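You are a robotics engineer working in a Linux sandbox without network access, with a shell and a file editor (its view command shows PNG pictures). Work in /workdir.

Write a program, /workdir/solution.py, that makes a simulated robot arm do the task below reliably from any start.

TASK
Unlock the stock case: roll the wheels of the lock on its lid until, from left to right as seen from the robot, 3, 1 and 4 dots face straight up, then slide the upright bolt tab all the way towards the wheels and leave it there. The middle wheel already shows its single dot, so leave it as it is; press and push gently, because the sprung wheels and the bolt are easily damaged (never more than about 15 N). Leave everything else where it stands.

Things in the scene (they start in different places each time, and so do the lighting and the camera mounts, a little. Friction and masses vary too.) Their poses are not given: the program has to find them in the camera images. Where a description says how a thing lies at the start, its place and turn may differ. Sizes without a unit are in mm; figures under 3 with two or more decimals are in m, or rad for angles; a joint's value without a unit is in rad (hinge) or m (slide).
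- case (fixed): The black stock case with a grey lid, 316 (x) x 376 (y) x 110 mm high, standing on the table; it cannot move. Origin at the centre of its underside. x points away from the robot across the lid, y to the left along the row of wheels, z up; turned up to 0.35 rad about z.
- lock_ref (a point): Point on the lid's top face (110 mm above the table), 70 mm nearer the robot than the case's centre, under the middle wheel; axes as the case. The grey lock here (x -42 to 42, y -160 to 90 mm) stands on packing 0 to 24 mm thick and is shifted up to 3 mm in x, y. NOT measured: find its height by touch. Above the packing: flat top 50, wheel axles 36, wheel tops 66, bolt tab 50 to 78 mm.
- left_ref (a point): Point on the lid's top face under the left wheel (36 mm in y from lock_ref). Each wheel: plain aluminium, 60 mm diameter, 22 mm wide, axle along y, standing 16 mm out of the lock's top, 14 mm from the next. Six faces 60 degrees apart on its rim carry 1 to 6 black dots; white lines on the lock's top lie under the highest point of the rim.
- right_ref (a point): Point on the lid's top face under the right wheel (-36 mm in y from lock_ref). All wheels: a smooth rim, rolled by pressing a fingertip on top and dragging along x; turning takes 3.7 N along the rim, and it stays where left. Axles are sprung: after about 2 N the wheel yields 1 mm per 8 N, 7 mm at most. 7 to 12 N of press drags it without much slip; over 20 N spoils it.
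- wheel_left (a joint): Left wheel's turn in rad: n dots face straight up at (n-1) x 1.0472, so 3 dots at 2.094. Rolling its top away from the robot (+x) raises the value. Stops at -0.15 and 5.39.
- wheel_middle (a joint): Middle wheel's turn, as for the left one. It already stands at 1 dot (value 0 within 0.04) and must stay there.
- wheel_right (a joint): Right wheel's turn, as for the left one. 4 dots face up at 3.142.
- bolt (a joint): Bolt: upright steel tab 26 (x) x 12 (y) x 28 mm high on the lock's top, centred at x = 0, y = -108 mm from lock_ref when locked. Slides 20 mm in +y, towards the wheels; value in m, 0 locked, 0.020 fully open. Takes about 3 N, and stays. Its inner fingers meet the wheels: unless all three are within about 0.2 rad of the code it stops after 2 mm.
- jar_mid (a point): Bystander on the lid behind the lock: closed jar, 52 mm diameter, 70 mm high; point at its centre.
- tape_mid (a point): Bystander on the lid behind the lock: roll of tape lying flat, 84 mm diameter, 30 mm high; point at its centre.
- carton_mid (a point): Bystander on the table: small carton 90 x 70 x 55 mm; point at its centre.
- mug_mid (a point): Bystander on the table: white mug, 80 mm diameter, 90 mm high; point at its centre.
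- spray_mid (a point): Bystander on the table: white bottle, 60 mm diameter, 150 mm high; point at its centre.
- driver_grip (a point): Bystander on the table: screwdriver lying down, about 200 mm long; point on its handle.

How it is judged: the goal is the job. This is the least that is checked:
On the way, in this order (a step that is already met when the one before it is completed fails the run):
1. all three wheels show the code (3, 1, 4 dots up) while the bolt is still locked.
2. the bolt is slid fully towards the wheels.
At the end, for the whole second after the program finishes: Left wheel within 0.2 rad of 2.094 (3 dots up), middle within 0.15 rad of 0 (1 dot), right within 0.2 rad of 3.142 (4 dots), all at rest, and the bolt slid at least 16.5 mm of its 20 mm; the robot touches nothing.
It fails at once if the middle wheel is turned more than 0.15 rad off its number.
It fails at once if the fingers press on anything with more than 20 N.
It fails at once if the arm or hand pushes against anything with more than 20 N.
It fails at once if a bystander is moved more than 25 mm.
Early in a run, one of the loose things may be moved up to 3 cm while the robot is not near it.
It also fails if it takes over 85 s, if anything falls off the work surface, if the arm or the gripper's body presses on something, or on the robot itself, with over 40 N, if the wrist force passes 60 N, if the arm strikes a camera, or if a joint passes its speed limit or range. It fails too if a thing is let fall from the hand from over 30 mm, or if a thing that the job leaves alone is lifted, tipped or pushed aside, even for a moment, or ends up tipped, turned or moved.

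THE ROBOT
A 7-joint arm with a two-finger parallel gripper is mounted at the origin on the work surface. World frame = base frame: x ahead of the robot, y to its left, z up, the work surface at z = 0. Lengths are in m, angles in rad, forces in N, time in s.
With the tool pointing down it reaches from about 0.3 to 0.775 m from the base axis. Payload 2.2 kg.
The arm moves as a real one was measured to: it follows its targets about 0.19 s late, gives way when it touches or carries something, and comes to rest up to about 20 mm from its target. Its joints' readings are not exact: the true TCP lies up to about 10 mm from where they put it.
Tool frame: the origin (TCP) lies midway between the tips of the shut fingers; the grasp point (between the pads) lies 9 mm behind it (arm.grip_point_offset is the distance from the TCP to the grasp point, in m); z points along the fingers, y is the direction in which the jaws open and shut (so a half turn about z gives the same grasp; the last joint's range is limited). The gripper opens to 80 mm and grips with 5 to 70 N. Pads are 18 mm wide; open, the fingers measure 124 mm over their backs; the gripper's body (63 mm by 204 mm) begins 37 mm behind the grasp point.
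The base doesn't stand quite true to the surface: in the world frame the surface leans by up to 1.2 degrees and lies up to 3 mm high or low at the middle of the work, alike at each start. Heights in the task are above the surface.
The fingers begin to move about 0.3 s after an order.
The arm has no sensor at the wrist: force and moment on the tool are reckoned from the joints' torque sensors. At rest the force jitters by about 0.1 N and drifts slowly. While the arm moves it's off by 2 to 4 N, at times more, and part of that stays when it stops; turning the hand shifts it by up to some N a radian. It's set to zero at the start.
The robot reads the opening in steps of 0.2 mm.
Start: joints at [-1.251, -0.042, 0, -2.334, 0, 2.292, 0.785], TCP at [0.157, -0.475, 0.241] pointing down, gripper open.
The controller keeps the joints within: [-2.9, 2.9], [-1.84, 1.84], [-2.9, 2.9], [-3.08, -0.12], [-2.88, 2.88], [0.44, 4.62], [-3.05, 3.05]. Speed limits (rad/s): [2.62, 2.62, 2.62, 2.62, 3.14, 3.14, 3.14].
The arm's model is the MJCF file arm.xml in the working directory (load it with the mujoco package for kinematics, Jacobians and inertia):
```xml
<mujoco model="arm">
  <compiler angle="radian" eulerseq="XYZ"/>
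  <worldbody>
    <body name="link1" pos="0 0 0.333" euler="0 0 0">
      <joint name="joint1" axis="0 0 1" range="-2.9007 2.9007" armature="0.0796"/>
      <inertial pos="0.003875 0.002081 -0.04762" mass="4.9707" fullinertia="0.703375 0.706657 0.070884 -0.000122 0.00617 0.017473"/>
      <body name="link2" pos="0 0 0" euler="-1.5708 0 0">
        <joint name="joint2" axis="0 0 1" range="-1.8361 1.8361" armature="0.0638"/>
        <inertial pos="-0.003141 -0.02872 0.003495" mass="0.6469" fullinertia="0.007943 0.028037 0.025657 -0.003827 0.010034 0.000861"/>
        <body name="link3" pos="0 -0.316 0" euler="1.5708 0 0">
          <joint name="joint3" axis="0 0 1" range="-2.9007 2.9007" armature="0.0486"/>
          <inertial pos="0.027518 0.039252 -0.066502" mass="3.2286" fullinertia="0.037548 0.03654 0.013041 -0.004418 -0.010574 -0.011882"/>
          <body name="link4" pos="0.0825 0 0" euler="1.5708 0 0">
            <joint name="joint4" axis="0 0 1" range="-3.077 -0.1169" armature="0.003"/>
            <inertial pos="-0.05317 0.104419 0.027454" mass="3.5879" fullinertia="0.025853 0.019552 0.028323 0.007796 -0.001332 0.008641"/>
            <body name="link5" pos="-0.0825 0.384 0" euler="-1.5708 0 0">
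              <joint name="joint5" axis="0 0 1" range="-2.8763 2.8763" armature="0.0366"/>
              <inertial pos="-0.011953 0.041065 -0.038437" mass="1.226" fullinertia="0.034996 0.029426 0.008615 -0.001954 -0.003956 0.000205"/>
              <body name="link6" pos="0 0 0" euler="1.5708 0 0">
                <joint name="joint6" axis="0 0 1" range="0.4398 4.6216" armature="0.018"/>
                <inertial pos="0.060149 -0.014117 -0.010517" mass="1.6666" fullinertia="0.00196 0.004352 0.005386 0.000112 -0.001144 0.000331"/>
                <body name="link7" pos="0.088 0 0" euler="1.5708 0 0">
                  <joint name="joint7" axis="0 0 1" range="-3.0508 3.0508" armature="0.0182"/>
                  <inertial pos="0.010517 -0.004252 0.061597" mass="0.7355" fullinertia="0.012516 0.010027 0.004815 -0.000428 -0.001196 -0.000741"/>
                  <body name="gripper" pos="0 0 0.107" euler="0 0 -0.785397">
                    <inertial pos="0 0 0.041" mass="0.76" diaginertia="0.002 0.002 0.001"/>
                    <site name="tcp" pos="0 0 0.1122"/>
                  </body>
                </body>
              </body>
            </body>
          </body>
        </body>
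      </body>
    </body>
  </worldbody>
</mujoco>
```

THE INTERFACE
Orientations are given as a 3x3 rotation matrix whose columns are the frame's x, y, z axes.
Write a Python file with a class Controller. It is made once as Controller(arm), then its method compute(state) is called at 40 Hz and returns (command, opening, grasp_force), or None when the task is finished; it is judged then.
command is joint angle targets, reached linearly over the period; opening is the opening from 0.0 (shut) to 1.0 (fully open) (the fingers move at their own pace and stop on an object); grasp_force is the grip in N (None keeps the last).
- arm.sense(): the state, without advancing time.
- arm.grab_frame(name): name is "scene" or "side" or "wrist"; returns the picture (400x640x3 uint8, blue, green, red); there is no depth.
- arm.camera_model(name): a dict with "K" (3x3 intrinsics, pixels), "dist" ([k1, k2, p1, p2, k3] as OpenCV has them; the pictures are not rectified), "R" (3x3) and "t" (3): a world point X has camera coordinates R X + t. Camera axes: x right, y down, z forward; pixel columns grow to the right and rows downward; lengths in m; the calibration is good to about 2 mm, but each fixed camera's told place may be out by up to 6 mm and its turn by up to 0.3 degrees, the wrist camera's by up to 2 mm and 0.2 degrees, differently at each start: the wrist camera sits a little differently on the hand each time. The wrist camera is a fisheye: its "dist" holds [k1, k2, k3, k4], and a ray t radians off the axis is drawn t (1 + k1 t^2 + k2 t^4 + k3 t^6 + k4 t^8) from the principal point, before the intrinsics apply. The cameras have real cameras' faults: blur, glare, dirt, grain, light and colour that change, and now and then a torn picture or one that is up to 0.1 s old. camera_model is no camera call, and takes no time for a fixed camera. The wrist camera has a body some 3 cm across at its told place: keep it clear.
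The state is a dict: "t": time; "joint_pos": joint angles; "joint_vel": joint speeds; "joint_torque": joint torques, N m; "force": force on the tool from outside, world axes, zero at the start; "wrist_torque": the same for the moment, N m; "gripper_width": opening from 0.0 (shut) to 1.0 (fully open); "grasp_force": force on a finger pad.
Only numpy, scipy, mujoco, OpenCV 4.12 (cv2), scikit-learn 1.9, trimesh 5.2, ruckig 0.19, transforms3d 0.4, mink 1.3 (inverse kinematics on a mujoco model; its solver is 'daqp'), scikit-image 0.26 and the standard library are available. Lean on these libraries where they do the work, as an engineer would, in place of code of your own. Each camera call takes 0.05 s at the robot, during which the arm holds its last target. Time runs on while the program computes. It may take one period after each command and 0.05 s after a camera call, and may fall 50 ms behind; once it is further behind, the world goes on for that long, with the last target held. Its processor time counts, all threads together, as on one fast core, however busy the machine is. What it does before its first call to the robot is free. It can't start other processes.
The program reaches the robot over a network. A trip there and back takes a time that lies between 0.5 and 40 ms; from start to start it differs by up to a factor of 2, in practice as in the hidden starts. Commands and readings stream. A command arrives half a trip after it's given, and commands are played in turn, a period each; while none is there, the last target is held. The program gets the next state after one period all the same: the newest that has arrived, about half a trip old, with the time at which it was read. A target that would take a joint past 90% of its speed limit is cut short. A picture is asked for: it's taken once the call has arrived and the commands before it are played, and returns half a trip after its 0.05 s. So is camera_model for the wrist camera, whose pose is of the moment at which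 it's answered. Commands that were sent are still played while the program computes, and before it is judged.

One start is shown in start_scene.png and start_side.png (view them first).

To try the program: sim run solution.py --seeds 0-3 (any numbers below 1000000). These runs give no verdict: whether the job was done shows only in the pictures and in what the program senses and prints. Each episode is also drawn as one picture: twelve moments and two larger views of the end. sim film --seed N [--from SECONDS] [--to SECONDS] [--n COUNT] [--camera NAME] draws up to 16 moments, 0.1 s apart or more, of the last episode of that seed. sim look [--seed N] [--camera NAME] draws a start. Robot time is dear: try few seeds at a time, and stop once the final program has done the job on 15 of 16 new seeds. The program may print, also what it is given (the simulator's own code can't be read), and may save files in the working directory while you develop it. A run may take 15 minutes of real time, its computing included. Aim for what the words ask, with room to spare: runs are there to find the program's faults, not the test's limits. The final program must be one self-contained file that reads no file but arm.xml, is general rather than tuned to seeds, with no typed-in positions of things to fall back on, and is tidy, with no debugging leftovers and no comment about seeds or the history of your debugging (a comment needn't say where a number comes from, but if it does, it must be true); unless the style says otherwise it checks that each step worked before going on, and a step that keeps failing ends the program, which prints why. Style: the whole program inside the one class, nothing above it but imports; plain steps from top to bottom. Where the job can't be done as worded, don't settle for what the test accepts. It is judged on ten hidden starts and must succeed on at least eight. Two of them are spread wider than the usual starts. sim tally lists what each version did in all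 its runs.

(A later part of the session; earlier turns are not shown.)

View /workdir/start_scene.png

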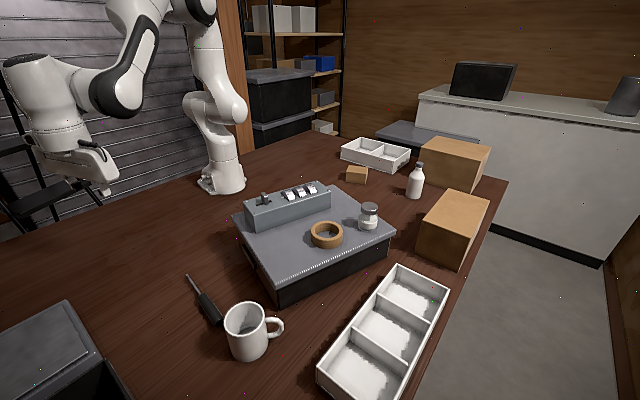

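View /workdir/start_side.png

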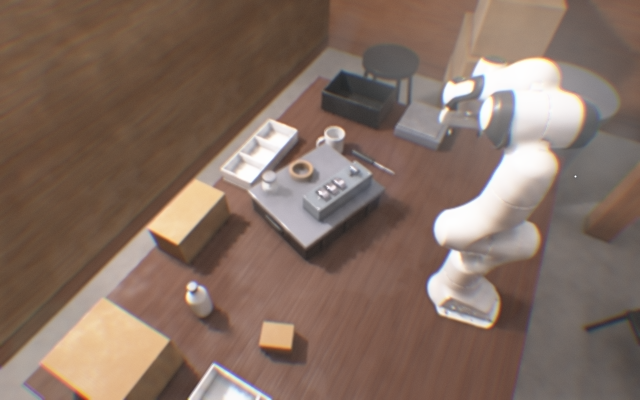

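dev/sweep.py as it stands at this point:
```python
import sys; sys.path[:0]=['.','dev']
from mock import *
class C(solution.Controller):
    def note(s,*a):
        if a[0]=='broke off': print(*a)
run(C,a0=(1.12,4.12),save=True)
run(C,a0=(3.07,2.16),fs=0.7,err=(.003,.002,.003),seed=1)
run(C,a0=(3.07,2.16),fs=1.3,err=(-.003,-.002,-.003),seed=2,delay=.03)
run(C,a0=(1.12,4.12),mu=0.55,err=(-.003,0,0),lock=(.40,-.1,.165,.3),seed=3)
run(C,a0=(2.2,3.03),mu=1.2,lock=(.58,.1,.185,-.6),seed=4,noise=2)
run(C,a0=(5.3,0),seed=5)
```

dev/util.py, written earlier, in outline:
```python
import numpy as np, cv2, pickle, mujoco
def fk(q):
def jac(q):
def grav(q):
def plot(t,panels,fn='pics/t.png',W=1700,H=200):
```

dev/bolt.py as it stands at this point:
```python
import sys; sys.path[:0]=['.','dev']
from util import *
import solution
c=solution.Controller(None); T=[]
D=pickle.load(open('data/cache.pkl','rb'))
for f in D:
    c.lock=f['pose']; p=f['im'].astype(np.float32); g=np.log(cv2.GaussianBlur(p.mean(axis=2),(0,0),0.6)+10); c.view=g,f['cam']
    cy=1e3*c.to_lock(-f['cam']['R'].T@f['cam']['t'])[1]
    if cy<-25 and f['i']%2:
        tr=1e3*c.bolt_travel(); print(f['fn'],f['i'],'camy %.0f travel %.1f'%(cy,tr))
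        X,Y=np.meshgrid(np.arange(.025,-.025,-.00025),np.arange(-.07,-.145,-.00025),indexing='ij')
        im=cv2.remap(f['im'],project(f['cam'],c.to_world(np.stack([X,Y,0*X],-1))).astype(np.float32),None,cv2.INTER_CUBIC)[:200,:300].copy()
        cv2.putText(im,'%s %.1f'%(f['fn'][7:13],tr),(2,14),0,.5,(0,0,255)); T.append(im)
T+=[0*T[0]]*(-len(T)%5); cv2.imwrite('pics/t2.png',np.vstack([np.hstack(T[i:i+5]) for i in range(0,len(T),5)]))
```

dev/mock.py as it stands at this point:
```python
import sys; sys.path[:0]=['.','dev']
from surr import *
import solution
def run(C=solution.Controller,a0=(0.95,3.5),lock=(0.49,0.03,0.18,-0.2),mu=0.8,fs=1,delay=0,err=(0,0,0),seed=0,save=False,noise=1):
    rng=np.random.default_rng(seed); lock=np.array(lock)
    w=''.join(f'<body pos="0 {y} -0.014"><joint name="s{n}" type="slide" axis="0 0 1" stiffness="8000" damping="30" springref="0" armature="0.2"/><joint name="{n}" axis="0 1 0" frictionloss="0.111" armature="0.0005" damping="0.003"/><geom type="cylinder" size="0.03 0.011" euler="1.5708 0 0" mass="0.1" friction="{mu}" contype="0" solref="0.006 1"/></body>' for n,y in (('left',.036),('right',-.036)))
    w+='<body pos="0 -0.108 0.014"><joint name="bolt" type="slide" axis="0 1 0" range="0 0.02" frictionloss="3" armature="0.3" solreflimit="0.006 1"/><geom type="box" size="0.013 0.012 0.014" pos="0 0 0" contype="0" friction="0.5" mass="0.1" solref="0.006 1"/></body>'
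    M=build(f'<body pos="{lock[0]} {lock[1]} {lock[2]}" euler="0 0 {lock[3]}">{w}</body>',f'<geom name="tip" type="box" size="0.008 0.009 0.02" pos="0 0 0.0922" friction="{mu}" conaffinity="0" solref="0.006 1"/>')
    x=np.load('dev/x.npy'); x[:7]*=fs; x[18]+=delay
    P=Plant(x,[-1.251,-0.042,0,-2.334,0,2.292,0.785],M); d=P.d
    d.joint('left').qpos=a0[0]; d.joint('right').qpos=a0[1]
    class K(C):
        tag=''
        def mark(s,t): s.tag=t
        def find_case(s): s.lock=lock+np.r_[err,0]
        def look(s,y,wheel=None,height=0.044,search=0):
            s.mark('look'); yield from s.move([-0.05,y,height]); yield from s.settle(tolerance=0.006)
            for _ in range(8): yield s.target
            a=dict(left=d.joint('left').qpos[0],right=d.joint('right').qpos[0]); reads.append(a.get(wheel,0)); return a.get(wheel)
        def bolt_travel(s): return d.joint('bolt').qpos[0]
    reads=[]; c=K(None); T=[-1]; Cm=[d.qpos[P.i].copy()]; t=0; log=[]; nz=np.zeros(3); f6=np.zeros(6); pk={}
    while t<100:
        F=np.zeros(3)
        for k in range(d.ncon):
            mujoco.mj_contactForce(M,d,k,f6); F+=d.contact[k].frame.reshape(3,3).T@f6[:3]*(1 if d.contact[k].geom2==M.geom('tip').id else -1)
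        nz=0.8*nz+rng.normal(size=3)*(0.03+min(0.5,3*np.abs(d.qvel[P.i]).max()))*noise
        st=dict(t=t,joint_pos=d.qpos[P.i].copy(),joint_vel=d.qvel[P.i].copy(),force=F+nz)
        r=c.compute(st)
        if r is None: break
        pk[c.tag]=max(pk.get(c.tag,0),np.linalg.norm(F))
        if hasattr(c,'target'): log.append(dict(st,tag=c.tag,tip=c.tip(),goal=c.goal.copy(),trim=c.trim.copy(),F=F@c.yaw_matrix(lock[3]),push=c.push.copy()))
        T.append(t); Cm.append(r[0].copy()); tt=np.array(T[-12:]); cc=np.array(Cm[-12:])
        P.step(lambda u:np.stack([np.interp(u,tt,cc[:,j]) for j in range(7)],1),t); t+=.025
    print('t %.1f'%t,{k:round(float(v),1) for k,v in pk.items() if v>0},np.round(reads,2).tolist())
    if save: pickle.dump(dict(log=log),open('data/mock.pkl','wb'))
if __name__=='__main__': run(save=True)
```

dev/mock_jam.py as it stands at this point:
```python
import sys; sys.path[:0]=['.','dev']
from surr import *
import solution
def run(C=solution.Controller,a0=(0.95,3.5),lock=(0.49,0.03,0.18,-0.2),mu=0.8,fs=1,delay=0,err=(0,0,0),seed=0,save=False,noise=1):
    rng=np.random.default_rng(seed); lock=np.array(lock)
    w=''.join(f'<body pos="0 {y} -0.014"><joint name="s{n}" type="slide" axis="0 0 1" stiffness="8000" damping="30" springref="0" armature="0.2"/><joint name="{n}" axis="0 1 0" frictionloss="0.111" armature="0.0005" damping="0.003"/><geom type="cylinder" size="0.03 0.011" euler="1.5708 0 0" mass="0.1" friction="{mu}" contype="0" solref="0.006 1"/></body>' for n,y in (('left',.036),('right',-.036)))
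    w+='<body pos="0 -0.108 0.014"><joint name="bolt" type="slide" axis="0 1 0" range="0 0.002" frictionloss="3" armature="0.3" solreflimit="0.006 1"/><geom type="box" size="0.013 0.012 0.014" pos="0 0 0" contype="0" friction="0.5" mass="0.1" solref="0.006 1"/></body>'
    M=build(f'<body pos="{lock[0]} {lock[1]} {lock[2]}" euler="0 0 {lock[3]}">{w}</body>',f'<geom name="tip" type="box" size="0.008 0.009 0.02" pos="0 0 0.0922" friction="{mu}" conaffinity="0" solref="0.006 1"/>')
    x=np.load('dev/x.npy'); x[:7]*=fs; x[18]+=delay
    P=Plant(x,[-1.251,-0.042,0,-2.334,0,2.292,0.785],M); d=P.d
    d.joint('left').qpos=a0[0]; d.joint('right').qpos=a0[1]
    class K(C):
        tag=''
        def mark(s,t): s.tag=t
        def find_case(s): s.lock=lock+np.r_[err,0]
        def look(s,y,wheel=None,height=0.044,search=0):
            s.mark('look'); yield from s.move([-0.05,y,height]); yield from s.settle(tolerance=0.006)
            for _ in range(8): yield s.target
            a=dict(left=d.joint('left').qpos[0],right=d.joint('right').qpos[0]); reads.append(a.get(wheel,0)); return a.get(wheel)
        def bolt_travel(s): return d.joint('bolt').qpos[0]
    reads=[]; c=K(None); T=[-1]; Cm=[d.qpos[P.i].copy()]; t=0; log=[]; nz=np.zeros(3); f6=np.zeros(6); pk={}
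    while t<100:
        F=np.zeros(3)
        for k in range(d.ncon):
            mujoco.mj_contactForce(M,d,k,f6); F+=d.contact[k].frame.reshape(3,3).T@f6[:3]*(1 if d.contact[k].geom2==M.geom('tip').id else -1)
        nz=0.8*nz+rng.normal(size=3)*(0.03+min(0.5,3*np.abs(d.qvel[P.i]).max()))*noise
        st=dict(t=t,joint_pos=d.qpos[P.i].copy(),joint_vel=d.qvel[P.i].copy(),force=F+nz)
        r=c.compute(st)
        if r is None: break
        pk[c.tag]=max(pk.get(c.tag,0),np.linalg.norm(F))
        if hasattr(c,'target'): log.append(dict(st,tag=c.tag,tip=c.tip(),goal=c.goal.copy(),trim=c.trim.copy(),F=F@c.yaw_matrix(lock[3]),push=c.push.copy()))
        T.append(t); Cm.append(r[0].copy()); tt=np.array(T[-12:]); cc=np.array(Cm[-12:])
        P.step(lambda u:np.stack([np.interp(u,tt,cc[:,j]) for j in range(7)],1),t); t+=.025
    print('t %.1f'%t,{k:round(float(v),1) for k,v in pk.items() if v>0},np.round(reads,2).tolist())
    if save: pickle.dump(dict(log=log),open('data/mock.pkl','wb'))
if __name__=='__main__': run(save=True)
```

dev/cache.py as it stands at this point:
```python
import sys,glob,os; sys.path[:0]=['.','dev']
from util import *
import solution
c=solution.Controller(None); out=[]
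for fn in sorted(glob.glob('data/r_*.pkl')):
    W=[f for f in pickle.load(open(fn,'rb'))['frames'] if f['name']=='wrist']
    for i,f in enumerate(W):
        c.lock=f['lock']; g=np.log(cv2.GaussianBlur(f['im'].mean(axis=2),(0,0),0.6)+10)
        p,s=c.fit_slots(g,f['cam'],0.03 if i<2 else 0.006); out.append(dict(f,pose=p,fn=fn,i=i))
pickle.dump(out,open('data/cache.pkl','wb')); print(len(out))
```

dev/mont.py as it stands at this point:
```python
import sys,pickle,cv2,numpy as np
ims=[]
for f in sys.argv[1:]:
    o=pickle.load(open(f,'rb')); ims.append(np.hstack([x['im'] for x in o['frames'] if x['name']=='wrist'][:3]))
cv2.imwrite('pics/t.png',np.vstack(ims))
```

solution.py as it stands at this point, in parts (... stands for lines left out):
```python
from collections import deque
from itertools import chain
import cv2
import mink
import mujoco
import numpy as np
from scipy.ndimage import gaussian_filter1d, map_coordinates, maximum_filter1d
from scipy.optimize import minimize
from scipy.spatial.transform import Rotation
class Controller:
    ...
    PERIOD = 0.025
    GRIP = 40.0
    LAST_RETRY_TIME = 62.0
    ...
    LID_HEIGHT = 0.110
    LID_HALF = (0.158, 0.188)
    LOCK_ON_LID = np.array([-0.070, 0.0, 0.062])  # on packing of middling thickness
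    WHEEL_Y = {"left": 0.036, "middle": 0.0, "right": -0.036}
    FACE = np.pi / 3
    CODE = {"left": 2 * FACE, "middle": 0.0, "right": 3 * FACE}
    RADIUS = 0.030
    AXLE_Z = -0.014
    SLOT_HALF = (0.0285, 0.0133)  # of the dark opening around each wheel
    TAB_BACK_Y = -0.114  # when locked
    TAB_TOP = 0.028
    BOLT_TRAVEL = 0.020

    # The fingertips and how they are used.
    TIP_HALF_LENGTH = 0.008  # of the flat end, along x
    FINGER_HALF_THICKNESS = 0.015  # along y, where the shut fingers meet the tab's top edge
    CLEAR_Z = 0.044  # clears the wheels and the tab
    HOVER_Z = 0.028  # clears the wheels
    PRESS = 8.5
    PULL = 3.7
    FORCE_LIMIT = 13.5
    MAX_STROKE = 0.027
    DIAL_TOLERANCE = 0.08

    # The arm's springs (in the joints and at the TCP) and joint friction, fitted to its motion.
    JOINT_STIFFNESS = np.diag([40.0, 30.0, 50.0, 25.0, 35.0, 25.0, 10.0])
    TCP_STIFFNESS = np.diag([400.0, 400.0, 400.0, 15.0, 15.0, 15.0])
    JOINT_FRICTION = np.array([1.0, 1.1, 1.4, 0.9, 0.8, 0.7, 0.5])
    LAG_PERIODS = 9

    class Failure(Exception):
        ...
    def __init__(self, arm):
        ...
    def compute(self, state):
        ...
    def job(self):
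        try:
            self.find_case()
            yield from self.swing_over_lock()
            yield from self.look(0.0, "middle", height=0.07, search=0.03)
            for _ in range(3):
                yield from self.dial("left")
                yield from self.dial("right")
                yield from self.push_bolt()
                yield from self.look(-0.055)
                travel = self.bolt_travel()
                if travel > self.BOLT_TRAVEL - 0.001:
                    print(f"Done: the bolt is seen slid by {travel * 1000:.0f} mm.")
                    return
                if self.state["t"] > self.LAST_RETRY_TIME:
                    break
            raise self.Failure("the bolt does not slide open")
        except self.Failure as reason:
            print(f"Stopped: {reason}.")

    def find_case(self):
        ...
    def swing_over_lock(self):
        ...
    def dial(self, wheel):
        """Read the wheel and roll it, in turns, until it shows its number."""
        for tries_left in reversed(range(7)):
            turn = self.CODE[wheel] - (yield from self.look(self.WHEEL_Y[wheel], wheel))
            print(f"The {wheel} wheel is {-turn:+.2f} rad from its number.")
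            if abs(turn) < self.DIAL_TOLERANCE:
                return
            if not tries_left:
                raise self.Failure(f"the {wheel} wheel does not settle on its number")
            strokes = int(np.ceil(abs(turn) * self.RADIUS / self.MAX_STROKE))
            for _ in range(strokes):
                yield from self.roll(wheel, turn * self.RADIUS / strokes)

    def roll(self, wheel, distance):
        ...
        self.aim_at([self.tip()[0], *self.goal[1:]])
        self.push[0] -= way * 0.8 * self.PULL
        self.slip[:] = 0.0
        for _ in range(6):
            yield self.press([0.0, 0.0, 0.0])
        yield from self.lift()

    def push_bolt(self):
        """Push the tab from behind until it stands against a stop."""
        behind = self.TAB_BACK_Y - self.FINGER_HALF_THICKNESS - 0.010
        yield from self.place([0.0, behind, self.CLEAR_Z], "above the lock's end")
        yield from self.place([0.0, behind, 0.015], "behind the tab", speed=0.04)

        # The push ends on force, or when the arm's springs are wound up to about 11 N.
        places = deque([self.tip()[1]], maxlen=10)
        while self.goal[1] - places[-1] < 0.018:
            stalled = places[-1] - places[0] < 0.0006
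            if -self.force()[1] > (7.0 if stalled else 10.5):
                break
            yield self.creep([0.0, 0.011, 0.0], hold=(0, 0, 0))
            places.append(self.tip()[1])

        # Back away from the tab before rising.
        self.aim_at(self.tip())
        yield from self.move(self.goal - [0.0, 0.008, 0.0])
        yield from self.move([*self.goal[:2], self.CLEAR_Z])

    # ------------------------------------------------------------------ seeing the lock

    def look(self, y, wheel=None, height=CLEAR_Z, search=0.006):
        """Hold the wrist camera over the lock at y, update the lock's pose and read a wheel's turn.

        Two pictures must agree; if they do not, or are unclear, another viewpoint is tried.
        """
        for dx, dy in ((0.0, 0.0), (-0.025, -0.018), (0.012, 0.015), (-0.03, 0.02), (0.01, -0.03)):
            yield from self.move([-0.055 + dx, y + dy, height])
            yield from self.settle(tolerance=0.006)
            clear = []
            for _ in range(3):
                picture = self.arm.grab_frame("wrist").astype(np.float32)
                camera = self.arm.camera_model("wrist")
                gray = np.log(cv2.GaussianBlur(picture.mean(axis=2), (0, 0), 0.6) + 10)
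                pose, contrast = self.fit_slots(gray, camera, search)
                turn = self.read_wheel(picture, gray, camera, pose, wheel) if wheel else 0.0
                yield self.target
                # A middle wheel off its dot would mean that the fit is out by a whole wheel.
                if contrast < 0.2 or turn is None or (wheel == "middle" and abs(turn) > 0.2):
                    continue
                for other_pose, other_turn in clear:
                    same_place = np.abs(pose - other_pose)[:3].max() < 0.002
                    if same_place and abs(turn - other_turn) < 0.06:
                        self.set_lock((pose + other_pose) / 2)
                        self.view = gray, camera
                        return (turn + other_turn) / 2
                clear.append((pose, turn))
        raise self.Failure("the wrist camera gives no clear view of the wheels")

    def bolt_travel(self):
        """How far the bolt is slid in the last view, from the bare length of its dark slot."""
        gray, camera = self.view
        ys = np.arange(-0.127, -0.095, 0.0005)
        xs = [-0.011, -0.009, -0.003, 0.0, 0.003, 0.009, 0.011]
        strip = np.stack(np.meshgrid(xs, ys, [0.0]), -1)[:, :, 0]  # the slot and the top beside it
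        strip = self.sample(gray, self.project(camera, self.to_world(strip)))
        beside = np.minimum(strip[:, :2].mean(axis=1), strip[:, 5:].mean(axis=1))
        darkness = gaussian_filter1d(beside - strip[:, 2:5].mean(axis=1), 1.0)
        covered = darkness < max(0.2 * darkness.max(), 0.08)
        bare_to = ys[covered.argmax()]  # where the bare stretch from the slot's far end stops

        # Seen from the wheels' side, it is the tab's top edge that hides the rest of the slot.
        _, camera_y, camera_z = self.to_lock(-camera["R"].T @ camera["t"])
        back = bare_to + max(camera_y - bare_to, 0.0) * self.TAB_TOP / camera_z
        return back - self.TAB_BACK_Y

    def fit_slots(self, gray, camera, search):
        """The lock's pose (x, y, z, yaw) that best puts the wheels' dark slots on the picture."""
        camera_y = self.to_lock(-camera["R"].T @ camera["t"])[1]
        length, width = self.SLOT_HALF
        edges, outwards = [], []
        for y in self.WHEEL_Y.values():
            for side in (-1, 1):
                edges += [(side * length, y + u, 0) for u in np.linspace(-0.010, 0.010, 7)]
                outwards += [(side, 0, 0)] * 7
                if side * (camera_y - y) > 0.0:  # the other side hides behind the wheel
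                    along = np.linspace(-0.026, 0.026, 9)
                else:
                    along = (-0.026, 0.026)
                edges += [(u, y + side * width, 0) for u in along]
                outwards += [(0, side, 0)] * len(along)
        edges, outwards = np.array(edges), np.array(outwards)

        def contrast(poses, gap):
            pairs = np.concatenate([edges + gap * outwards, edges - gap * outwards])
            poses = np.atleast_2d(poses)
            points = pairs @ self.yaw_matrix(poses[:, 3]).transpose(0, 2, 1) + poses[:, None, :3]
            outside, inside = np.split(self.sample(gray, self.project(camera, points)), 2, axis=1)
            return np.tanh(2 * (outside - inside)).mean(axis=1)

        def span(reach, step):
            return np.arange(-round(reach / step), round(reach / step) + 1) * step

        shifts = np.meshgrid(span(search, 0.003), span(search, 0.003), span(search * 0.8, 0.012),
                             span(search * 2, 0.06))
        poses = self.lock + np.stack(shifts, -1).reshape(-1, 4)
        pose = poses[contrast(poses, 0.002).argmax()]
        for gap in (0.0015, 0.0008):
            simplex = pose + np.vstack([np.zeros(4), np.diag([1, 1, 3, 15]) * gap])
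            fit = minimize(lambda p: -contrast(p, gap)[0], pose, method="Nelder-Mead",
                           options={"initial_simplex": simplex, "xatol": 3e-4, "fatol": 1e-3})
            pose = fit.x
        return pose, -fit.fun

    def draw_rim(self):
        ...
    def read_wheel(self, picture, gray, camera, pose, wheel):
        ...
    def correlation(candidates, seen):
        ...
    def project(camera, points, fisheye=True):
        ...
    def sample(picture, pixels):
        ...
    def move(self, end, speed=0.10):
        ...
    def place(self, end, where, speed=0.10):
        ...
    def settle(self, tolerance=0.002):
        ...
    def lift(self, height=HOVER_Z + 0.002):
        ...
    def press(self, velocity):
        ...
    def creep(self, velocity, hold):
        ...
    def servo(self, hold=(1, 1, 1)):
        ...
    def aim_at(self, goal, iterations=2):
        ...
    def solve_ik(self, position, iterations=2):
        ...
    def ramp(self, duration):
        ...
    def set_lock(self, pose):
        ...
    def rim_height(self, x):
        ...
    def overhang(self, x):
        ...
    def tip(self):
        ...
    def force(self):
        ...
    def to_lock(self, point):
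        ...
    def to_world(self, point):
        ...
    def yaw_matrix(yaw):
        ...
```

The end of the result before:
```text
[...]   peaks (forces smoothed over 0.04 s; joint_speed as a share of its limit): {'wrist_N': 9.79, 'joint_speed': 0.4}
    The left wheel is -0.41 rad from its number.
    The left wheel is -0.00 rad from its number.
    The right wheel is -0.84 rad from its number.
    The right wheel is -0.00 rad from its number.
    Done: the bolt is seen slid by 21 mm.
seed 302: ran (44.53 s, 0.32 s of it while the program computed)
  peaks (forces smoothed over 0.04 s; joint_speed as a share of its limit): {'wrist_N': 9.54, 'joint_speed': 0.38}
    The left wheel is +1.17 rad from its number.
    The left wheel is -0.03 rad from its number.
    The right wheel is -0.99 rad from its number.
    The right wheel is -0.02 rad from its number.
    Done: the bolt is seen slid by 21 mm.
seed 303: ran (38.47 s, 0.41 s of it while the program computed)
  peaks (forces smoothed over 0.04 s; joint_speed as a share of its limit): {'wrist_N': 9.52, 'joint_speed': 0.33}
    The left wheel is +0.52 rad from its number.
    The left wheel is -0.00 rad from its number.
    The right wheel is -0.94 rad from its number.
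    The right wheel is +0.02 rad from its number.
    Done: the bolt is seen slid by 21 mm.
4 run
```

```bash
cd /workdir; for r in 304-307 308-311 312-315; do sim run solution.py --seeds $r > /tmp/o; cat /tmp/o >> dev/v1.txt; grep -v 'drawn\|printed' /tmp/o; [ $(grep -c Done /tmp/o) = 4 ] || break; done
```

```text
seed 304: ran (38.29 s, 0.4 s of it while the program computed)
  peaks (forces smoothed over 0.04 s; joint_speed as a share of its limit): {'wrist_N': 9.61, 'joint_speed': 0.4}
    The left wheel is +0.49 rad from its number.
    The left wheel is +0.03 rad from its number.
    The right wheel is -1.62 rad from its number.
    The right wheel is +0.03 rad from its number.
    Done: the bolt is seen slid by 22 mm.
seed 305: ran (66.01 s, 0.41 s of it while the program computed)
  peaks (forces smoothed over 0.04 s; joint_speed as a share of its limit): {'wrist_N': 10.05, 'joint_speed': 0.35}
    The left wheel is -0.52 rad from its number.
    The left wheel is +0.02 rad from its number.
    The right wheel is -1.57 rad from its number.
    The right wheel is +0.02 rad from its number.
    The left wheel is -0.00 rad from its number.
    The right wheel is +0.02 rad from its number.
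    The left wheel is -0.00 rad from its number.
    The right wheel is +0.02 rad from its number.
    Stopped: the bolt does not slide open.
seed 306: ran (44.62 s, 0.31 s of it while the program computed)
  peaks (forces smoothed over 0.04 s; joint_speed as a share of its limit): {'wrist_N': 10.0, 'joint_speed': 0.43}
    The left wheel is +1.31 rad from its number.
    The left wheel is -0.04 rad from its number.
    The right wheel is -1.61 rad from its number.
    The right wheel is +0.02 rad from its number.
    Done: the bolt is seen slid by 19 mm.
seed 307: ran (38.79 s, 0.33 s of it while the program computed)
  peaks (forces smoothed over 0.04 s; joint_speed as a share of its limit): {'wrist_N': 9.69, 'joint_speed': 0.42}
    The left wheel is -1.15 rad from its number.
    The left wheel is +0.02 rad from its number.
    The right wheel is -0.73 rad from its number.
    The right wheel is +0.02 rad from its number.
    Done: the bolt is seen slid by 21 mm.
4 run
```

```bash
cd /workdir; python - <<'E'
import cv2,glob,numpy as np
T=[]
for s in range(300,308):
    im=cv2.imread(glob.glob(f'pics/film_*_{s}.png')[0])[800:950,150:450]; im=cv2.resize(im,None,fx=2,fy=2,interpolation=cv2.INTER_CUBIC); cv2.putText(im,str(s),(4,20),0,.7,(0,0,255),2); T.append(im)
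cv2.imwrite('pics/t2.png',np.vstack([np.hstack(T[i:i+2]) for i in range(0,8,2)]))
E
sim film --seed 305 --from 65 --to 66 --n 1 --camera wrist
```

View /workdir/pics/t2.png

```text
picture: /workdir/pics/part_0_305.png
```

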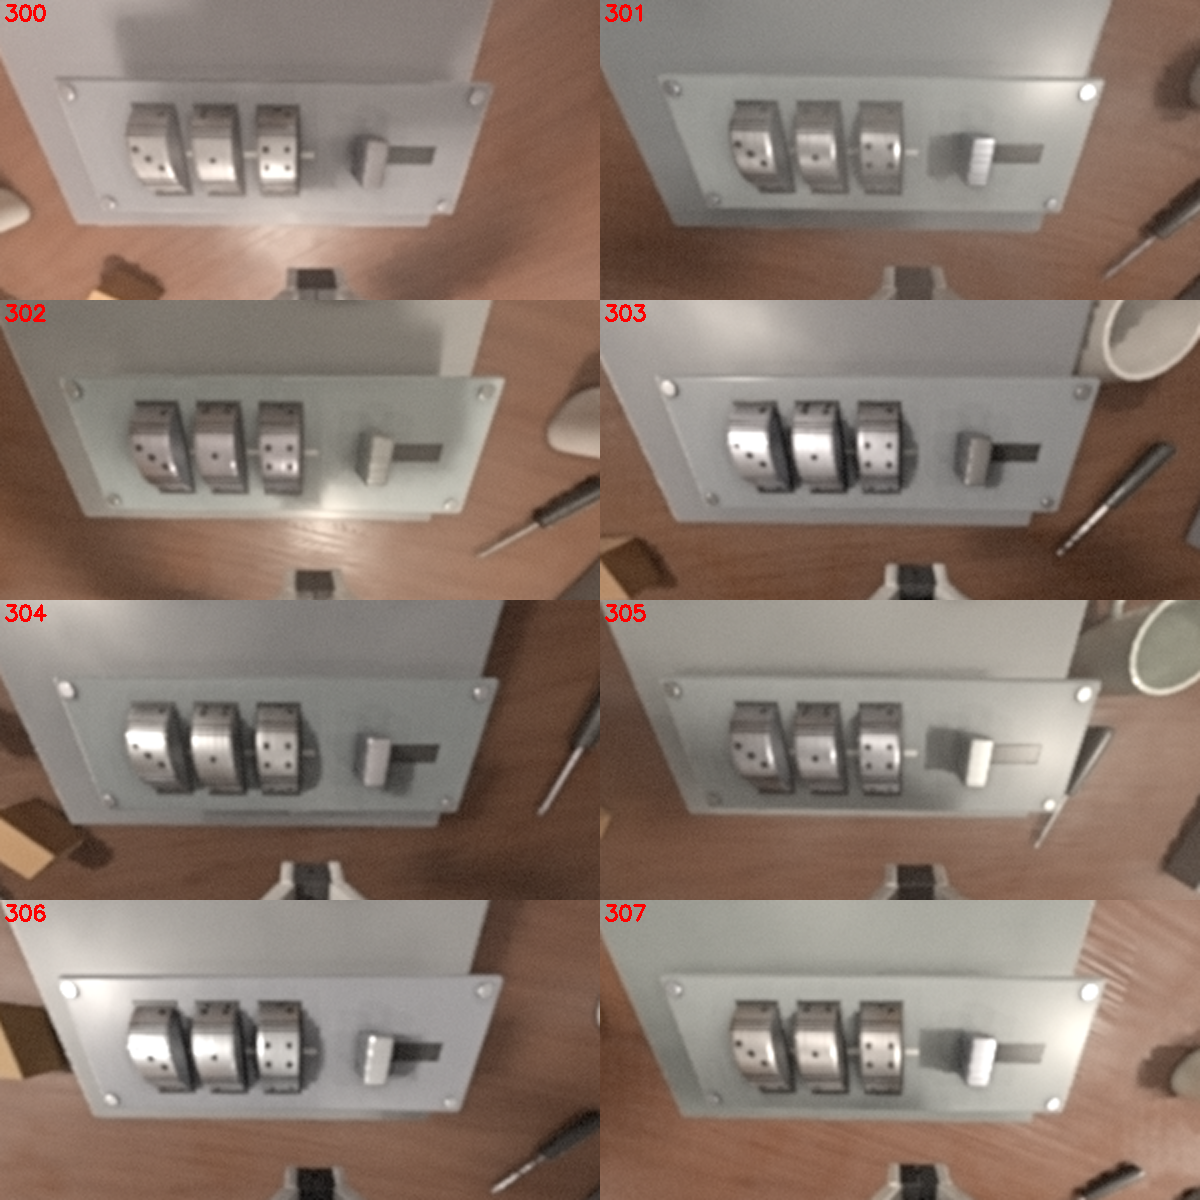

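```bash
cd /workdir; python - <<'E'
s=open('solution.py').read()
def rep(a,b):
    global s
    assert s.count(a)==1,a; s=s.replace(a,b)
def between(a,b,new):
    global s
    i=s.index(a); j=s.index(b,i); s=s[:i]+new+s[j:]
between("                yield from self.push_bolt()\n",'                if self.state["t"]','''                travel = yield from self.push_bolt()
                print(f"The bolt is felt to stop after {travel * 1000:.0f} mm.")
                if abs(travel - self.BOLT_TRAVEL) < self.BOLT_TOLERANCE:
                    print("Done: the code is set and the bolt is open.")
                    return
''')
between("    def push_bolt","    # ------------------------------------------------------------------ seeing",'''    def push_bolt(self):
        """Push the tab from behind until it stands against a stop. Returns how far it has slid."""
        at_tab = self.TAB_BACK_Y - self.FINGER_HALF_THICKNESS
        yield from self.place([0.0, at_tab - 0.012, self.CLEAR_Z], "above the lock's end")
        yield from self.place([0.0, at_tab - 0.012, 0.015], "behind the tab", speed=0.04)

        # The push ends on force, or when the arm's springs are wound up to about 11 N.
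        places = deque([self.tip()[1]], maxlen=10)
        too_far = at_tab + self.BOLT_TRAVEL + self.BOLT_TOLERANCE
        while self.goal[1] - places[-1] < 0.018 and places[-1] < too_far:
            stalled = places[-1] - places[0] < 0.0006
            if -self.force()[1] > (7.0 if stalled else 10.5):
                break
            yield self.creep([0.0, 0.011, 0.0], hold=(0, 0, 0))
            places.append(self.tip()[1])

        # Back away from the tab before rising.
        self.aim_at(self.tip())
        yield from self.move(self.goal - [0.0, 0.008, 0.0])
        yield from self.place([*self.goal[:2], self.CLEAR_Z + 0.010], "clear of the tab")
        return places[-1] - at_tab

''')
between("    def bolt_travel","    def fit_slots","")
rep("    TAB_TOP = 0.028\n","")
rep("FINGER_HALF_THICKNESS = 0.015","FINGER_HALF_THICKNESS = 0.013")
rep("    DIAL_TOLERANCE = 0.08\n","    DIAL_TOLERANCE = 0.08\n    BOLT_TOLERANCE = 0.005  # for the place where the bolt stops; a locked one stops 18 mm short\n")
rep("                        self.view = gray, camera\n","")
rep("def look(self, y, wheel=None,","def look(self, wheel,")
rep("Hold the wrist camera over the lock at y, update the lock's pose and read a wheel's turn.","Hold the wrist camera over a wheel, update the lock's pose and read the wheel's turn.")
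rep("y + dy, height","self.WHEEL_Y[wheel] + dy, height")
rep(" if wheel else 0.0","")
rep('self.look(0.0, "middle",','self.look("middle",')
rep("self.look(self.WHEEL_Y[wheel], wheel)","self.look(wheel)")
open('solution.py','w').write(s)
m=open('dev/mock.py').read()
m=m.replace("def look(s,y,wheel=None,","def look(s,wheel,").replace("s.move([-0.05,y,height])","s.move([-0.055,s.WHEEL_Y[wheel],height])").replace('size="0.013 0.012 0.014"','size="0.013 0.010 0.014"')
open('dev/mock.py','w').write(m); open('dev/mock_jam.py','w').write(m.replace('range="0 0.02"','range="0 0.002"'))
E
export OMP_NUM_THREADS=1; awk 'length>100' solution.py; python dev/sweep.py | grep -v wheel; python dev/mock_jam.py | grep -v wheel
cat > dev/stress.py <<'E'
import sys; sys.path[:0]=['.','dev']
from util import *
import solution
c=solution.Controller(None); rng=np.random.default_rng(0); D=pickle.load(open('data/cache.pkl','rb'))[::2]
G=lambda p:np.log(cv2.GaussianBlur(p.mean(axis=2),(0,0),0.6)+10)
for name,fn in dict(blur=lambda p:cv2.GaussianBlur(p,(0,0),1.3),noise=lambda p:p+rng.normal(0,18,p.shape),dark=lambda p:p*.3+rng.normal(0,4,p.shape),bright=lambda p:p*1.35,veil=lambda p:p*.5+110+rng.normal(0,3,p.shape)).items():
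    n=ok=bad=0; E=[]
    for f in D:
        c.lock=f['pose']; cy=c.to_lock(-f['cam']['R'].T@f['cam']['t'])[1]; w=min(c.WHEEL_Y,key=lambda k:abs(c.WHEEL_Y[k]-cy))
        p=f['im'].astype(np.float32); ref=c.read_wheel(p,G(p),f['cam'],f['pose'],w)
        if ref is None: continue
        p=np.clip(fn(p),0,255).astype(np.float32); c.lock=f['lock']; pose,s=c.fit_slots(G(p),f['cam'],.03 if f['i']<2 else .006); t=c.read_wheel(p,G(p),f['cam'],pose,w); n+=1
        if s>=.2 and t is not None: ok+=1; bad+=abs(t-ref)>.08; E.append(np.abs(pose-f['pose']))
    print(name,n,'accepted',ok,'wrong',bad,'max pose err',np.max(E,0))
E
python dev/stress.py
```

```text
The bolt is felt to stop after 20 mm.
Done: the code is set and the bolt is open.
t 39.9 {'look': 9.5} [0.0, 1.12, 2.13, 4.12, 3.17]
The bolt is felt to stop after 18 mm.
Done: the code is set and the bolt is open.
t 39.8 {'look': 9.7} [0.0, 3.07, 2.13, 2.16, 3.21]
The bolt is felt to stop after 23 mm.
Done: the code is set and the bolt is open.
t 47.3 {'look': 9.7} [0.0, 3.07, 1.99, 2.11, 2.16, 3.21]
The bolt is felt to stop after 19 mm.
Done: the code is set and the bolt is open.
t 38.6 {'look': 9.7} [0.0, 1.12, 2.12, 4.12, 3.14]
The bolt is felt to stop after 20 mm.
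Done: the code is set and the bolt is open.
t 28.3 {'look': 9.6} [0.0, 2.2, 2.11, 3.03, 3.15]
The bolt is felt to stop after 20 mm.
Done: the code is set and the bolt is open.
t 70.6 {'look': 9.5} [0.0, 5.3, 2.05, 0.0, 3.27, 3.16]
The bolt is felt to stop after 2 mm.
The bolt is felt to stop after 2 mm.
The bolt is felt to stop after 2 mm.
Stopped: the bolt does not slide open.
t 56.5 {'look': 9.5} [0.0, 0.95, 2.14, 3.5, 3.15, 2.14, 3.15, 2.14, 3.15]
blur 49 accepted 49 wrong 0 max pose err [0.0009 0.0007 0.0014 0.0174]
noise 49 accepted 49 wrong 0 max pose err [0.0013 0.0012 0.0022 0.0275]
dark 49 accepted 49 wrong 0 max pose err [0.0002 0.0002 0.0005 0.0042]
bright 49 accepted 49 wrong 0 max pose err [0.0001 0.0002 0.0006 0.0029]
veil 49 accepted 43 wrong 0 max pose err [0.0003 0.0004 0.0012 0.0036]
```

```bash
cd /workdir; md5sum solution.py; : > dev/v1.txt; for r in 400-403 404-407 408-411 412-415; do sim run solution.py --seeds $r > /tmp/o; cat /tmp/o >> dev/v1.txt; grep -v 'drawn\|printed' /tmp/o; [ $(grep -c Done /tmp/o) = 4 ] || break; done
```

```text
484d53531d51903a028af64a66524412  solution.py
seed 400: ran (40.82 s, 0.38 s of it while the program computed)
  peaks (forces smoothed over 0.04 s; joint_speed as a share of its limit): {'wrist_N': 9.56, 'joint_speed': 0.42}
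    The left wheel is +0.94 rad from its number.
    The left wheel is +0.02 rad from its number.
    The right wheel is -0.93 rad from its number.
    The right wheel is -0.00 rad from its number.
    The bolt is felt to stop after 20 mm.
    Done: the code is set and the bolt is open.
seed 401: ran (42.5 s, 0.4 s of it while the program computed)
  peaks (forces smoothed over 0.04 s; joint_speed as a share of its limit): {'wrist_N': 9.82, 'joint_speed': 0.34}
    The left wheel is -0.99 rad from its number.
    The left wheel is -0.01 rad from its number.
    The right wheel is -1.40 rad from its number.
    The right wheel is -0.00 rad from its number.
    The bolt is felt to stop after 20 mm.
    Done: the code is set and the bolt is open.
seed 402: ran (31.94 s, 0.33 s of it while the program computed)
  peaks (forces smoothed over 0.04 s; joint_speed as a share of its limit): {'wrist_N': 9.59, 'joint_speed': 0.49}
    The left wheel is -0.44 rad from its number.
    The left wheel is +0.02 rad from its number.
    The right wheel is -0.82 rad from its number.
    The right wheel is +0.02 rad from its number.
    The bolt is felt to stop after 20 mm.
    Done: the code is set and the bolt is open.
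seed 403: ran (34.12 s, 0.29 s of it while the program computed)
  peaks (forces smoothed over 0.04 s; joint_speed as a share of its limit): {'wrist_N': 9.57, 'joint_speed': 0.48}
    The left wheel is +0.84 rad from its number.
    The left wheel is -0.03 rad from its number.
    The right wheel is -0.80 rad from its number.
    The right wheel is +0.03 rad from its number.
    The bolt is felt to stop after 21 mm.
    Done: the code is set and the bolt is open.
4 run
seed 404: ran (43.93 s, 0.34 s of it while the program computed)
  peaks (forces smoothed over 0.04 s; joint_speed as a share of its limit): {'wrist_N': 9.68, 'joint_speed': 0.34}
    The left wheel is +1.20 rad from its number.
    The left wheel is -0.00 rad from its number.
    The right wheel is -1.64 rad from its number.
    The right wheel is +0.04 rad from its number.
    The bolt is felt to stop after 22 mm.
    Done: the code is set and the bolt is open.
seed 405: ran (42.43 s, 0.42 s of it while the program computed)
  peaks (forces smoothed over 0.04 s; joint_speed as a share of its limit): {'wrist_N': 9.17, 'joint_speed': 0.35}
    The left wheel is -1.31 rad from its number.
    The left wheel is -0.00 rad from its number.
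    The right wheel is -0.99 rad from its number.
    The right wheel is -0.00 rad from its number.
    The bolt is felt to stop after 21 mm.
    Done: the code is set and the bolt is open.
seed 406: ran (36.54 s, 0.38 s of it while the program computed)
  peaks (forces smoothed over 0.04 s; joint_speed as a share of its limit): {'wrist_N': 9.65, 'joint_speed': 0.36}
    The left wheel is -0.63 rad from its number.
    The left wheel is +0.02 rad from its number.
    The right wheel is -1.03 rad from its number.
    The right wheel is -0.01 rad from its number.
    The bolt is felt to stop after 21 mm.
    Done: the code is set and the bolt is open.
seed 407: ran (37.5 s, 0.38 s of it while the program computed)
  peaks (forces smoothed over 0.04 s; joint_speed as a share of its limit): {'wrist_N': 9.88, 'joint_speed': 0.36}
    The left wheel is -1.06 rad from its number.
    The left wheel is +0.01 rad from its number.
    The right wheel is -0.84 rad from its number.
    The right wheel is -0.00 rad from its number.
    The bolt is felt to stop after 20 mm.
    Done: the code is set and the bolt is open.
4 run
seed 408: ran (37.33 s, 0.42 s of it while the program computed)
  peaks (forces smoothed over 0.04 s; joint_speed as a share of its limit): {'wrist_N': 9.88, 'joint_speed': 0.34}
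    The left wheel is -0.66 rad from its number.
    The left wheel is -0.00 rad from its number.
    The right wheel is -1.40 rad from its number.
    The right wheel is -0.02 rad from its number.
    The bolt is felt to stop after 19 mm.
    Done: the code is set and the bolt is open.
seed 409: ran (43.43 s, 0.43 s of it while the program computed)
  peaks (forces smoothed over 0.04 s; joint_speed as a share of its limit): {'wrist_N': 9.88, 'joint_speed': 0.43}
    The left wheel is +1.10 rad from its number.
    The left wheel is -0.03 rad from its number.
    The right wheel is -1.64 rad from its number.
    The right wheel is -0.00 rad from its number.
    The bolt is felt to stop after 21 mm.
    Done: the code is set and the bolt is open.
seed 410: ran (36.8 s, 0.39 s of it while the program computed)
  peaks (forces smoothed over 0.04 s; joint_speed as a share of its limit): {'wrist_N': 9.73, 'joint_speed': 0.42}
    The left wheel is -0.93 rad from its number.
    The left wheel is -0.01 rad from its number.
    The right wheel is -0.79 rad from its number.
    The right wheel is -0.00 rad from its number.
    The bolt is felt to stop after 20 mm.
    Done: the code is set and the bolt is open.
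seed 411: ran (37.56 s, 0.33 s of it while the program computed)
  peaks (forces smoothed over 0.04 s; joint_speed as a share of its limit): {'wrist_N': 9.95, 'joint_speed': 0.52}
    The left wheel is +0.45 rad from its number.
    The left wheel is -0.00 rad from its number.
    The right wheel is -1.13 rad from its number.
    The right wheel is -0.02 rad from its number.
    The bolt is felt to stop after 20 mm.
    Done: the code is set and the bolt is open.
4 run
seed 412: ran (42.58 s, 0.38 s of it while the program computed)
  peaks (forces smoothed over 0.04 s; joint_speed as a share of its limit): {'wrist_N': 9.3, 'joint_speed': 0.43}
    The left wheel is -1.38 rad from its number.
    The left wheel is +0.02 rad from its number.
    The right wheel is -0.94 rad from its number.
    The right wheel is -0.00 rad from its number.
    The bolt is felt to stop after 20 mm.
    Done: the code is set and the bolt is open.
seed 413: ran (42.88 s, 0.4 s of it while the program computed)
  peaks (forces smoothed over 0.04 s; joint_speed as a share of its limit): {'wrist_N': 9.69, 'joint_speed': 0.43}
    The left wheel is +1.27 rad from its number.
    The left wheel is -0.02 rad from its number.
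    The right wheel is -1.61 rad from its number.
    The right wheel is +0.03 rad from its number.
    The bolt is felt to stop after 19 mm.
    Done: the code is set and the bolt is open.
seed 414: ran (37.36 s, 0.4 s of it while the program computed)
  peaks (forces smoothed over 0.04 s; joint_speed as a share of its limit): {'wrist_N': 9.8, 'joint_speed': 0.33}
    The left wheel is +0.16 rad from its number.
    The left wheel is +0.02 rad from its number.
    The right wheel is -1.08 rad from its number.
    The right wheel is -0.00 rad from its number.
    The bolt is felt to stop after 19 mm.
    Done: the code is set and the bolt is open.
seed 415: ran (37.92 s, 0.41 s of it while the program computed)
  peaks (forces smoothed over 0.04 s; joint_speed as a share of its limit): {'wrist_N': 9.65, 'joint_speed': 0.4}
    The left wheel is +0.56 rad from its number.
    The left wheel is -0.00 rad from its number.
    The right wheel is -1.61 rad from its number.
    The right wheel is +0.03 rad from its number.
    The bolt is felt to stop after 19 mm.
    Done: the code is set and the bolt is open.
4 run
```

```bash
cd /workdir; python - <<'E'
import cv2,glob,numpy as np
T=[];U=[]
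for s in range(400,416):
    f=cv2.imread(glob.glob(f'pics/film_*_{s}.png')[0])
    im=cv2.resize(f[850:980,130:380],None,fx=1.9,fy=1.9,interpolation=cv2.INTER_CUBIC); cv2.putText(im,str(s),(4,20),0,.7,(0,0,255),2); T.append(im)
    u=cv2.resize(np.hstack([f[70:225,60:260],f[520:675,960:1160]]),None,fx=1.2,fy=1.2); cv2.putText(u,str(s),(4,20),0,.6,(0,255,255),2); U.append(u)
g=lambda T:np.vstack([np.hstack(T[i:i+4]) for i in range(0,16,4)])
cv2.imwrite('pics/t2.png',g(T)); cv2.imwrite('pics/t.png',g(U))
E
sim tally; md5sum solution.py; grep -n 'note\|mark(\|seed\|pickle\|self.view' solution.py; sed -n 72,98p solution.py
```

View /workdir/pics/t2.png

View /workdir/pics/t.png

```text
version 1, dev/p0.py: 1 runs, on seeds 0; peak wrist force 0 N, highest fall 0 mm, largest shift of a thing to be left alone 0 mm
version 2, dev/p1.py: 4 runs, on seeds 0-3; peak wrist force 1 N, highest fall 0 mm, largest shift of a thing to be left alone 0 mm
version 3, dev/dbg.py: 1 runs, on seeds 1; peak wrist force 14 N, highest fall 0 mm, largest shift of a thing to be left alone 0 mm
version 4, dev/dbg.py: 2 runs, on seeds 0,2; peak wrist force 12 N, highest fall 0 mm, largest shift of a thing to be left alone 0 mm
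version 5, dev/dbg.py: 4 runs, on seeds 3-6; peak wrist force 13 N, highest fall 0 mm, largest shift of a thing to be left alone 0 mm
version 6, solution.py: 8 runs, on seeds 100-107; peak wrist force 13 N, highest fall 0 mm, largest shift of a thing to be left alone 0 mm
version 7, dev/dbg.py: 1 runs, on seeds 104; peak wrist force 12 N, highest fall 0 mm, largest shift of a thing to be left alone 0 mm
version 8, solution.py: 4 runs, on seeds 200-203; peak wrist force 14 N, highest fall 0 mm, largest shift of a thing to be left alone 0 mm
version 9, dev/dbg.py: 1 runs, on seeds 203; peak wrist force 13 N, highest fall 0 mm, largest shift of a thing to be left alone 0 mm
version 10, solution.py: 8 runs, on seeds 300-307; peak wrist force 11 N, highest fall 0 mm, largest shift of a thing to be left alone 0 mm
version 11, solution.py as it stands: 16 runs, on seeds 400-415; peak wrist force 10 N, highest fall 0 mm, largest shift of a thing to be left alone 0 mm
484d53531d51903a028af64a66524412  solution.py
        self.trim = np.zeros(3)  # the integrated miss of the fingertip
        self.slip = np.zeros(7)  # the way each joint last moved, from -1 to 1
        self.steps = self.job()

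    def compute(self, state):
        self.state = state
        self.forces.append(state["force"])
        target = next(self.steps, None)
        return None if target is None else (target, 0.0, self.GRIP)

    # ------------------------------------------------------------------ the job

    def job(self):
        try:
            self.find_case()
            yield from self.swing_over_lock()
            yield from self.look("middle", height=0.07, search=0.03)
            for _ in range(3):
                yield from self.dial("left")
                yield from self.dial("right")
                travel = yield from self.push_bolt()
                print(f"The bolt is felt to stop after {travel * 1000:.0f} mm.")
                if abs(travel - self.BOLT_TRAVEL) < self.BOLT_TOLERANCE:
                    print("Done: the code is set and the bolt is open.")
                    return
                if self.state["t"] > self.LAST_RETRY_TIME:
                    break
```

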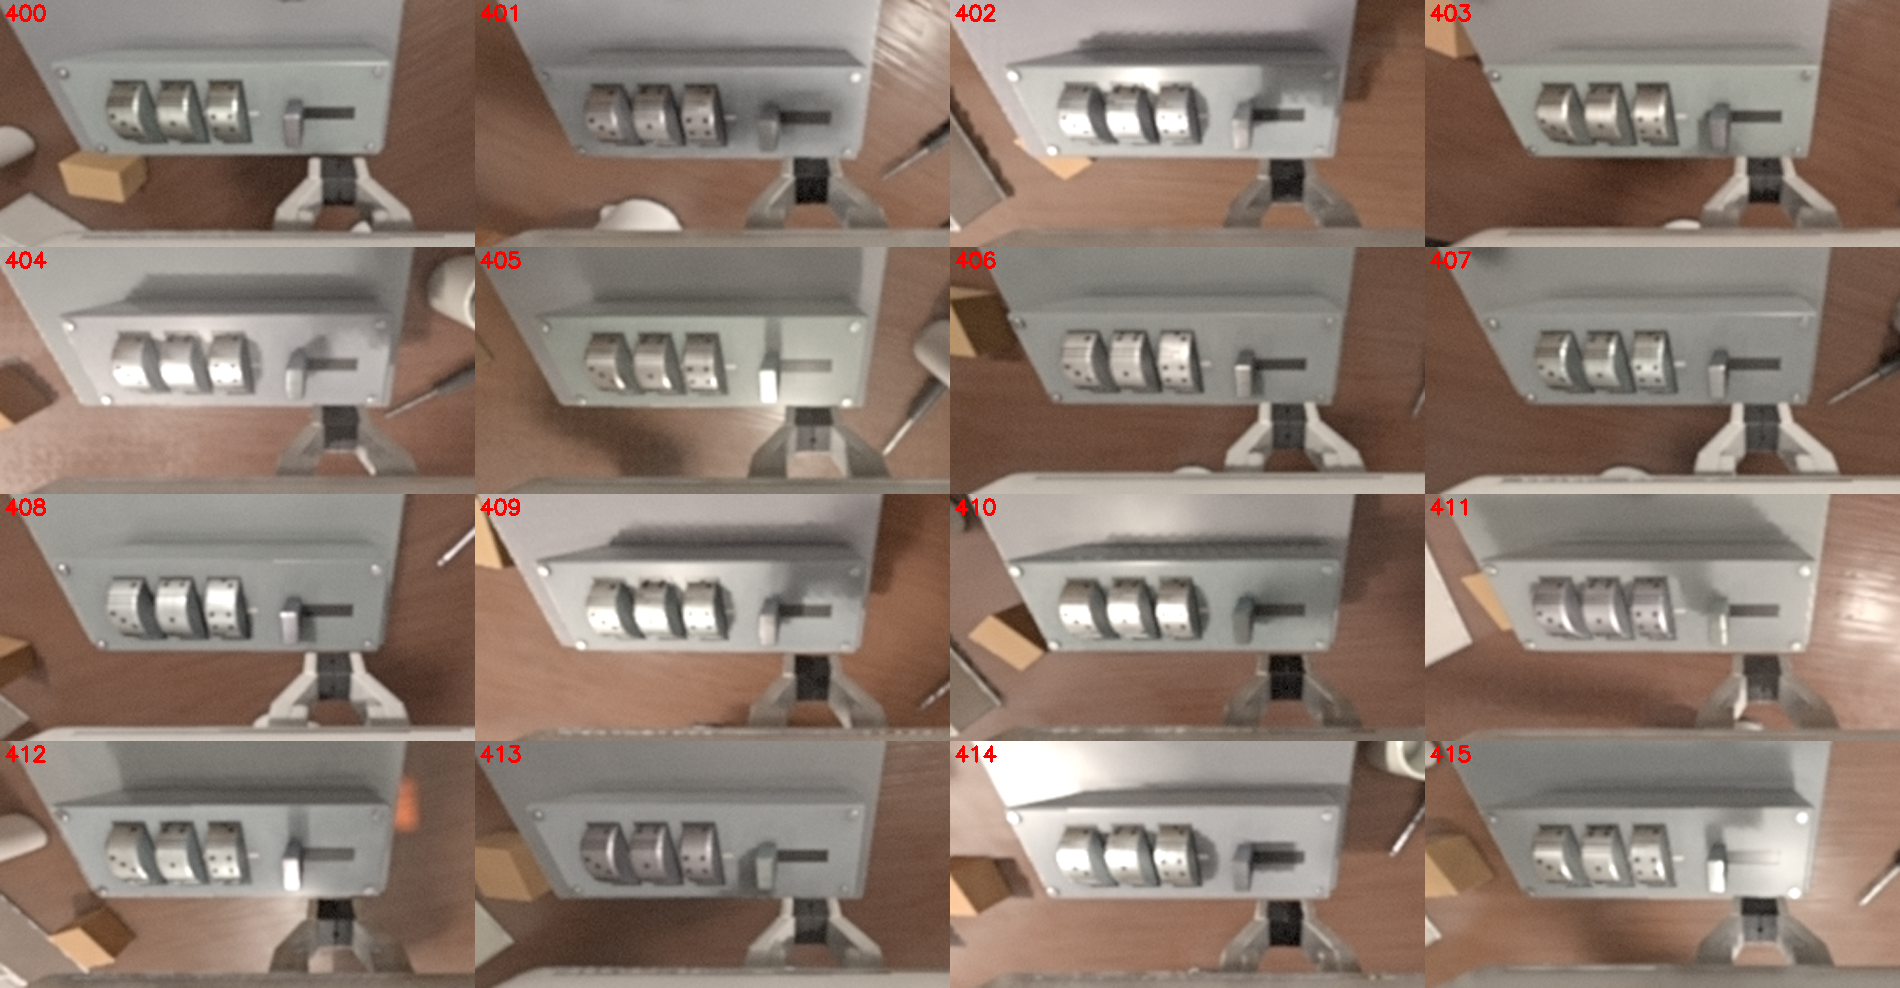

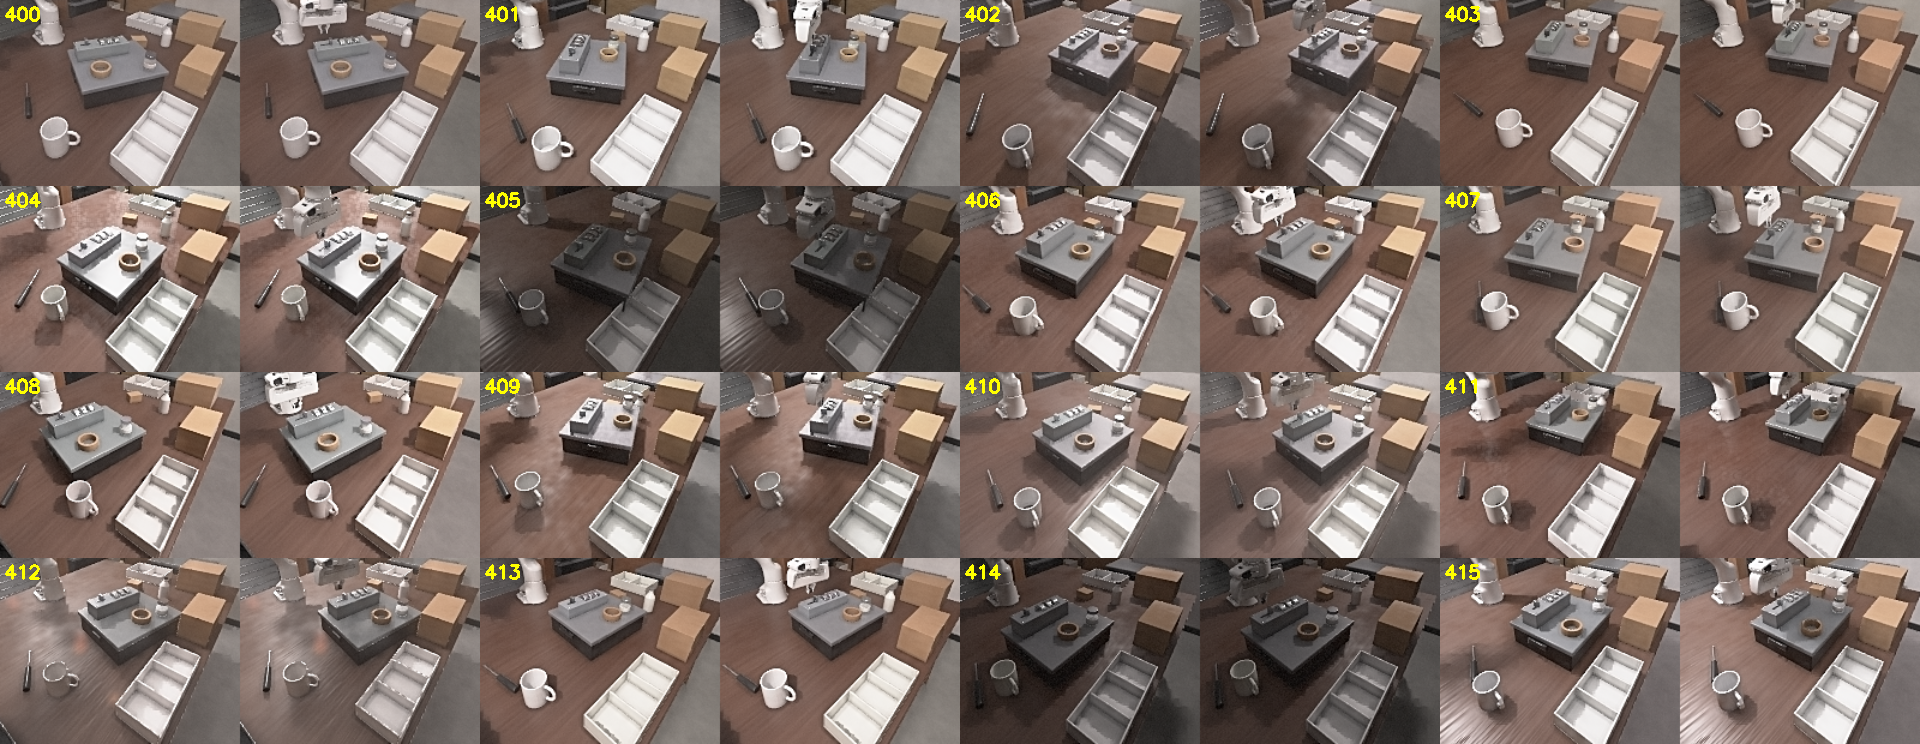

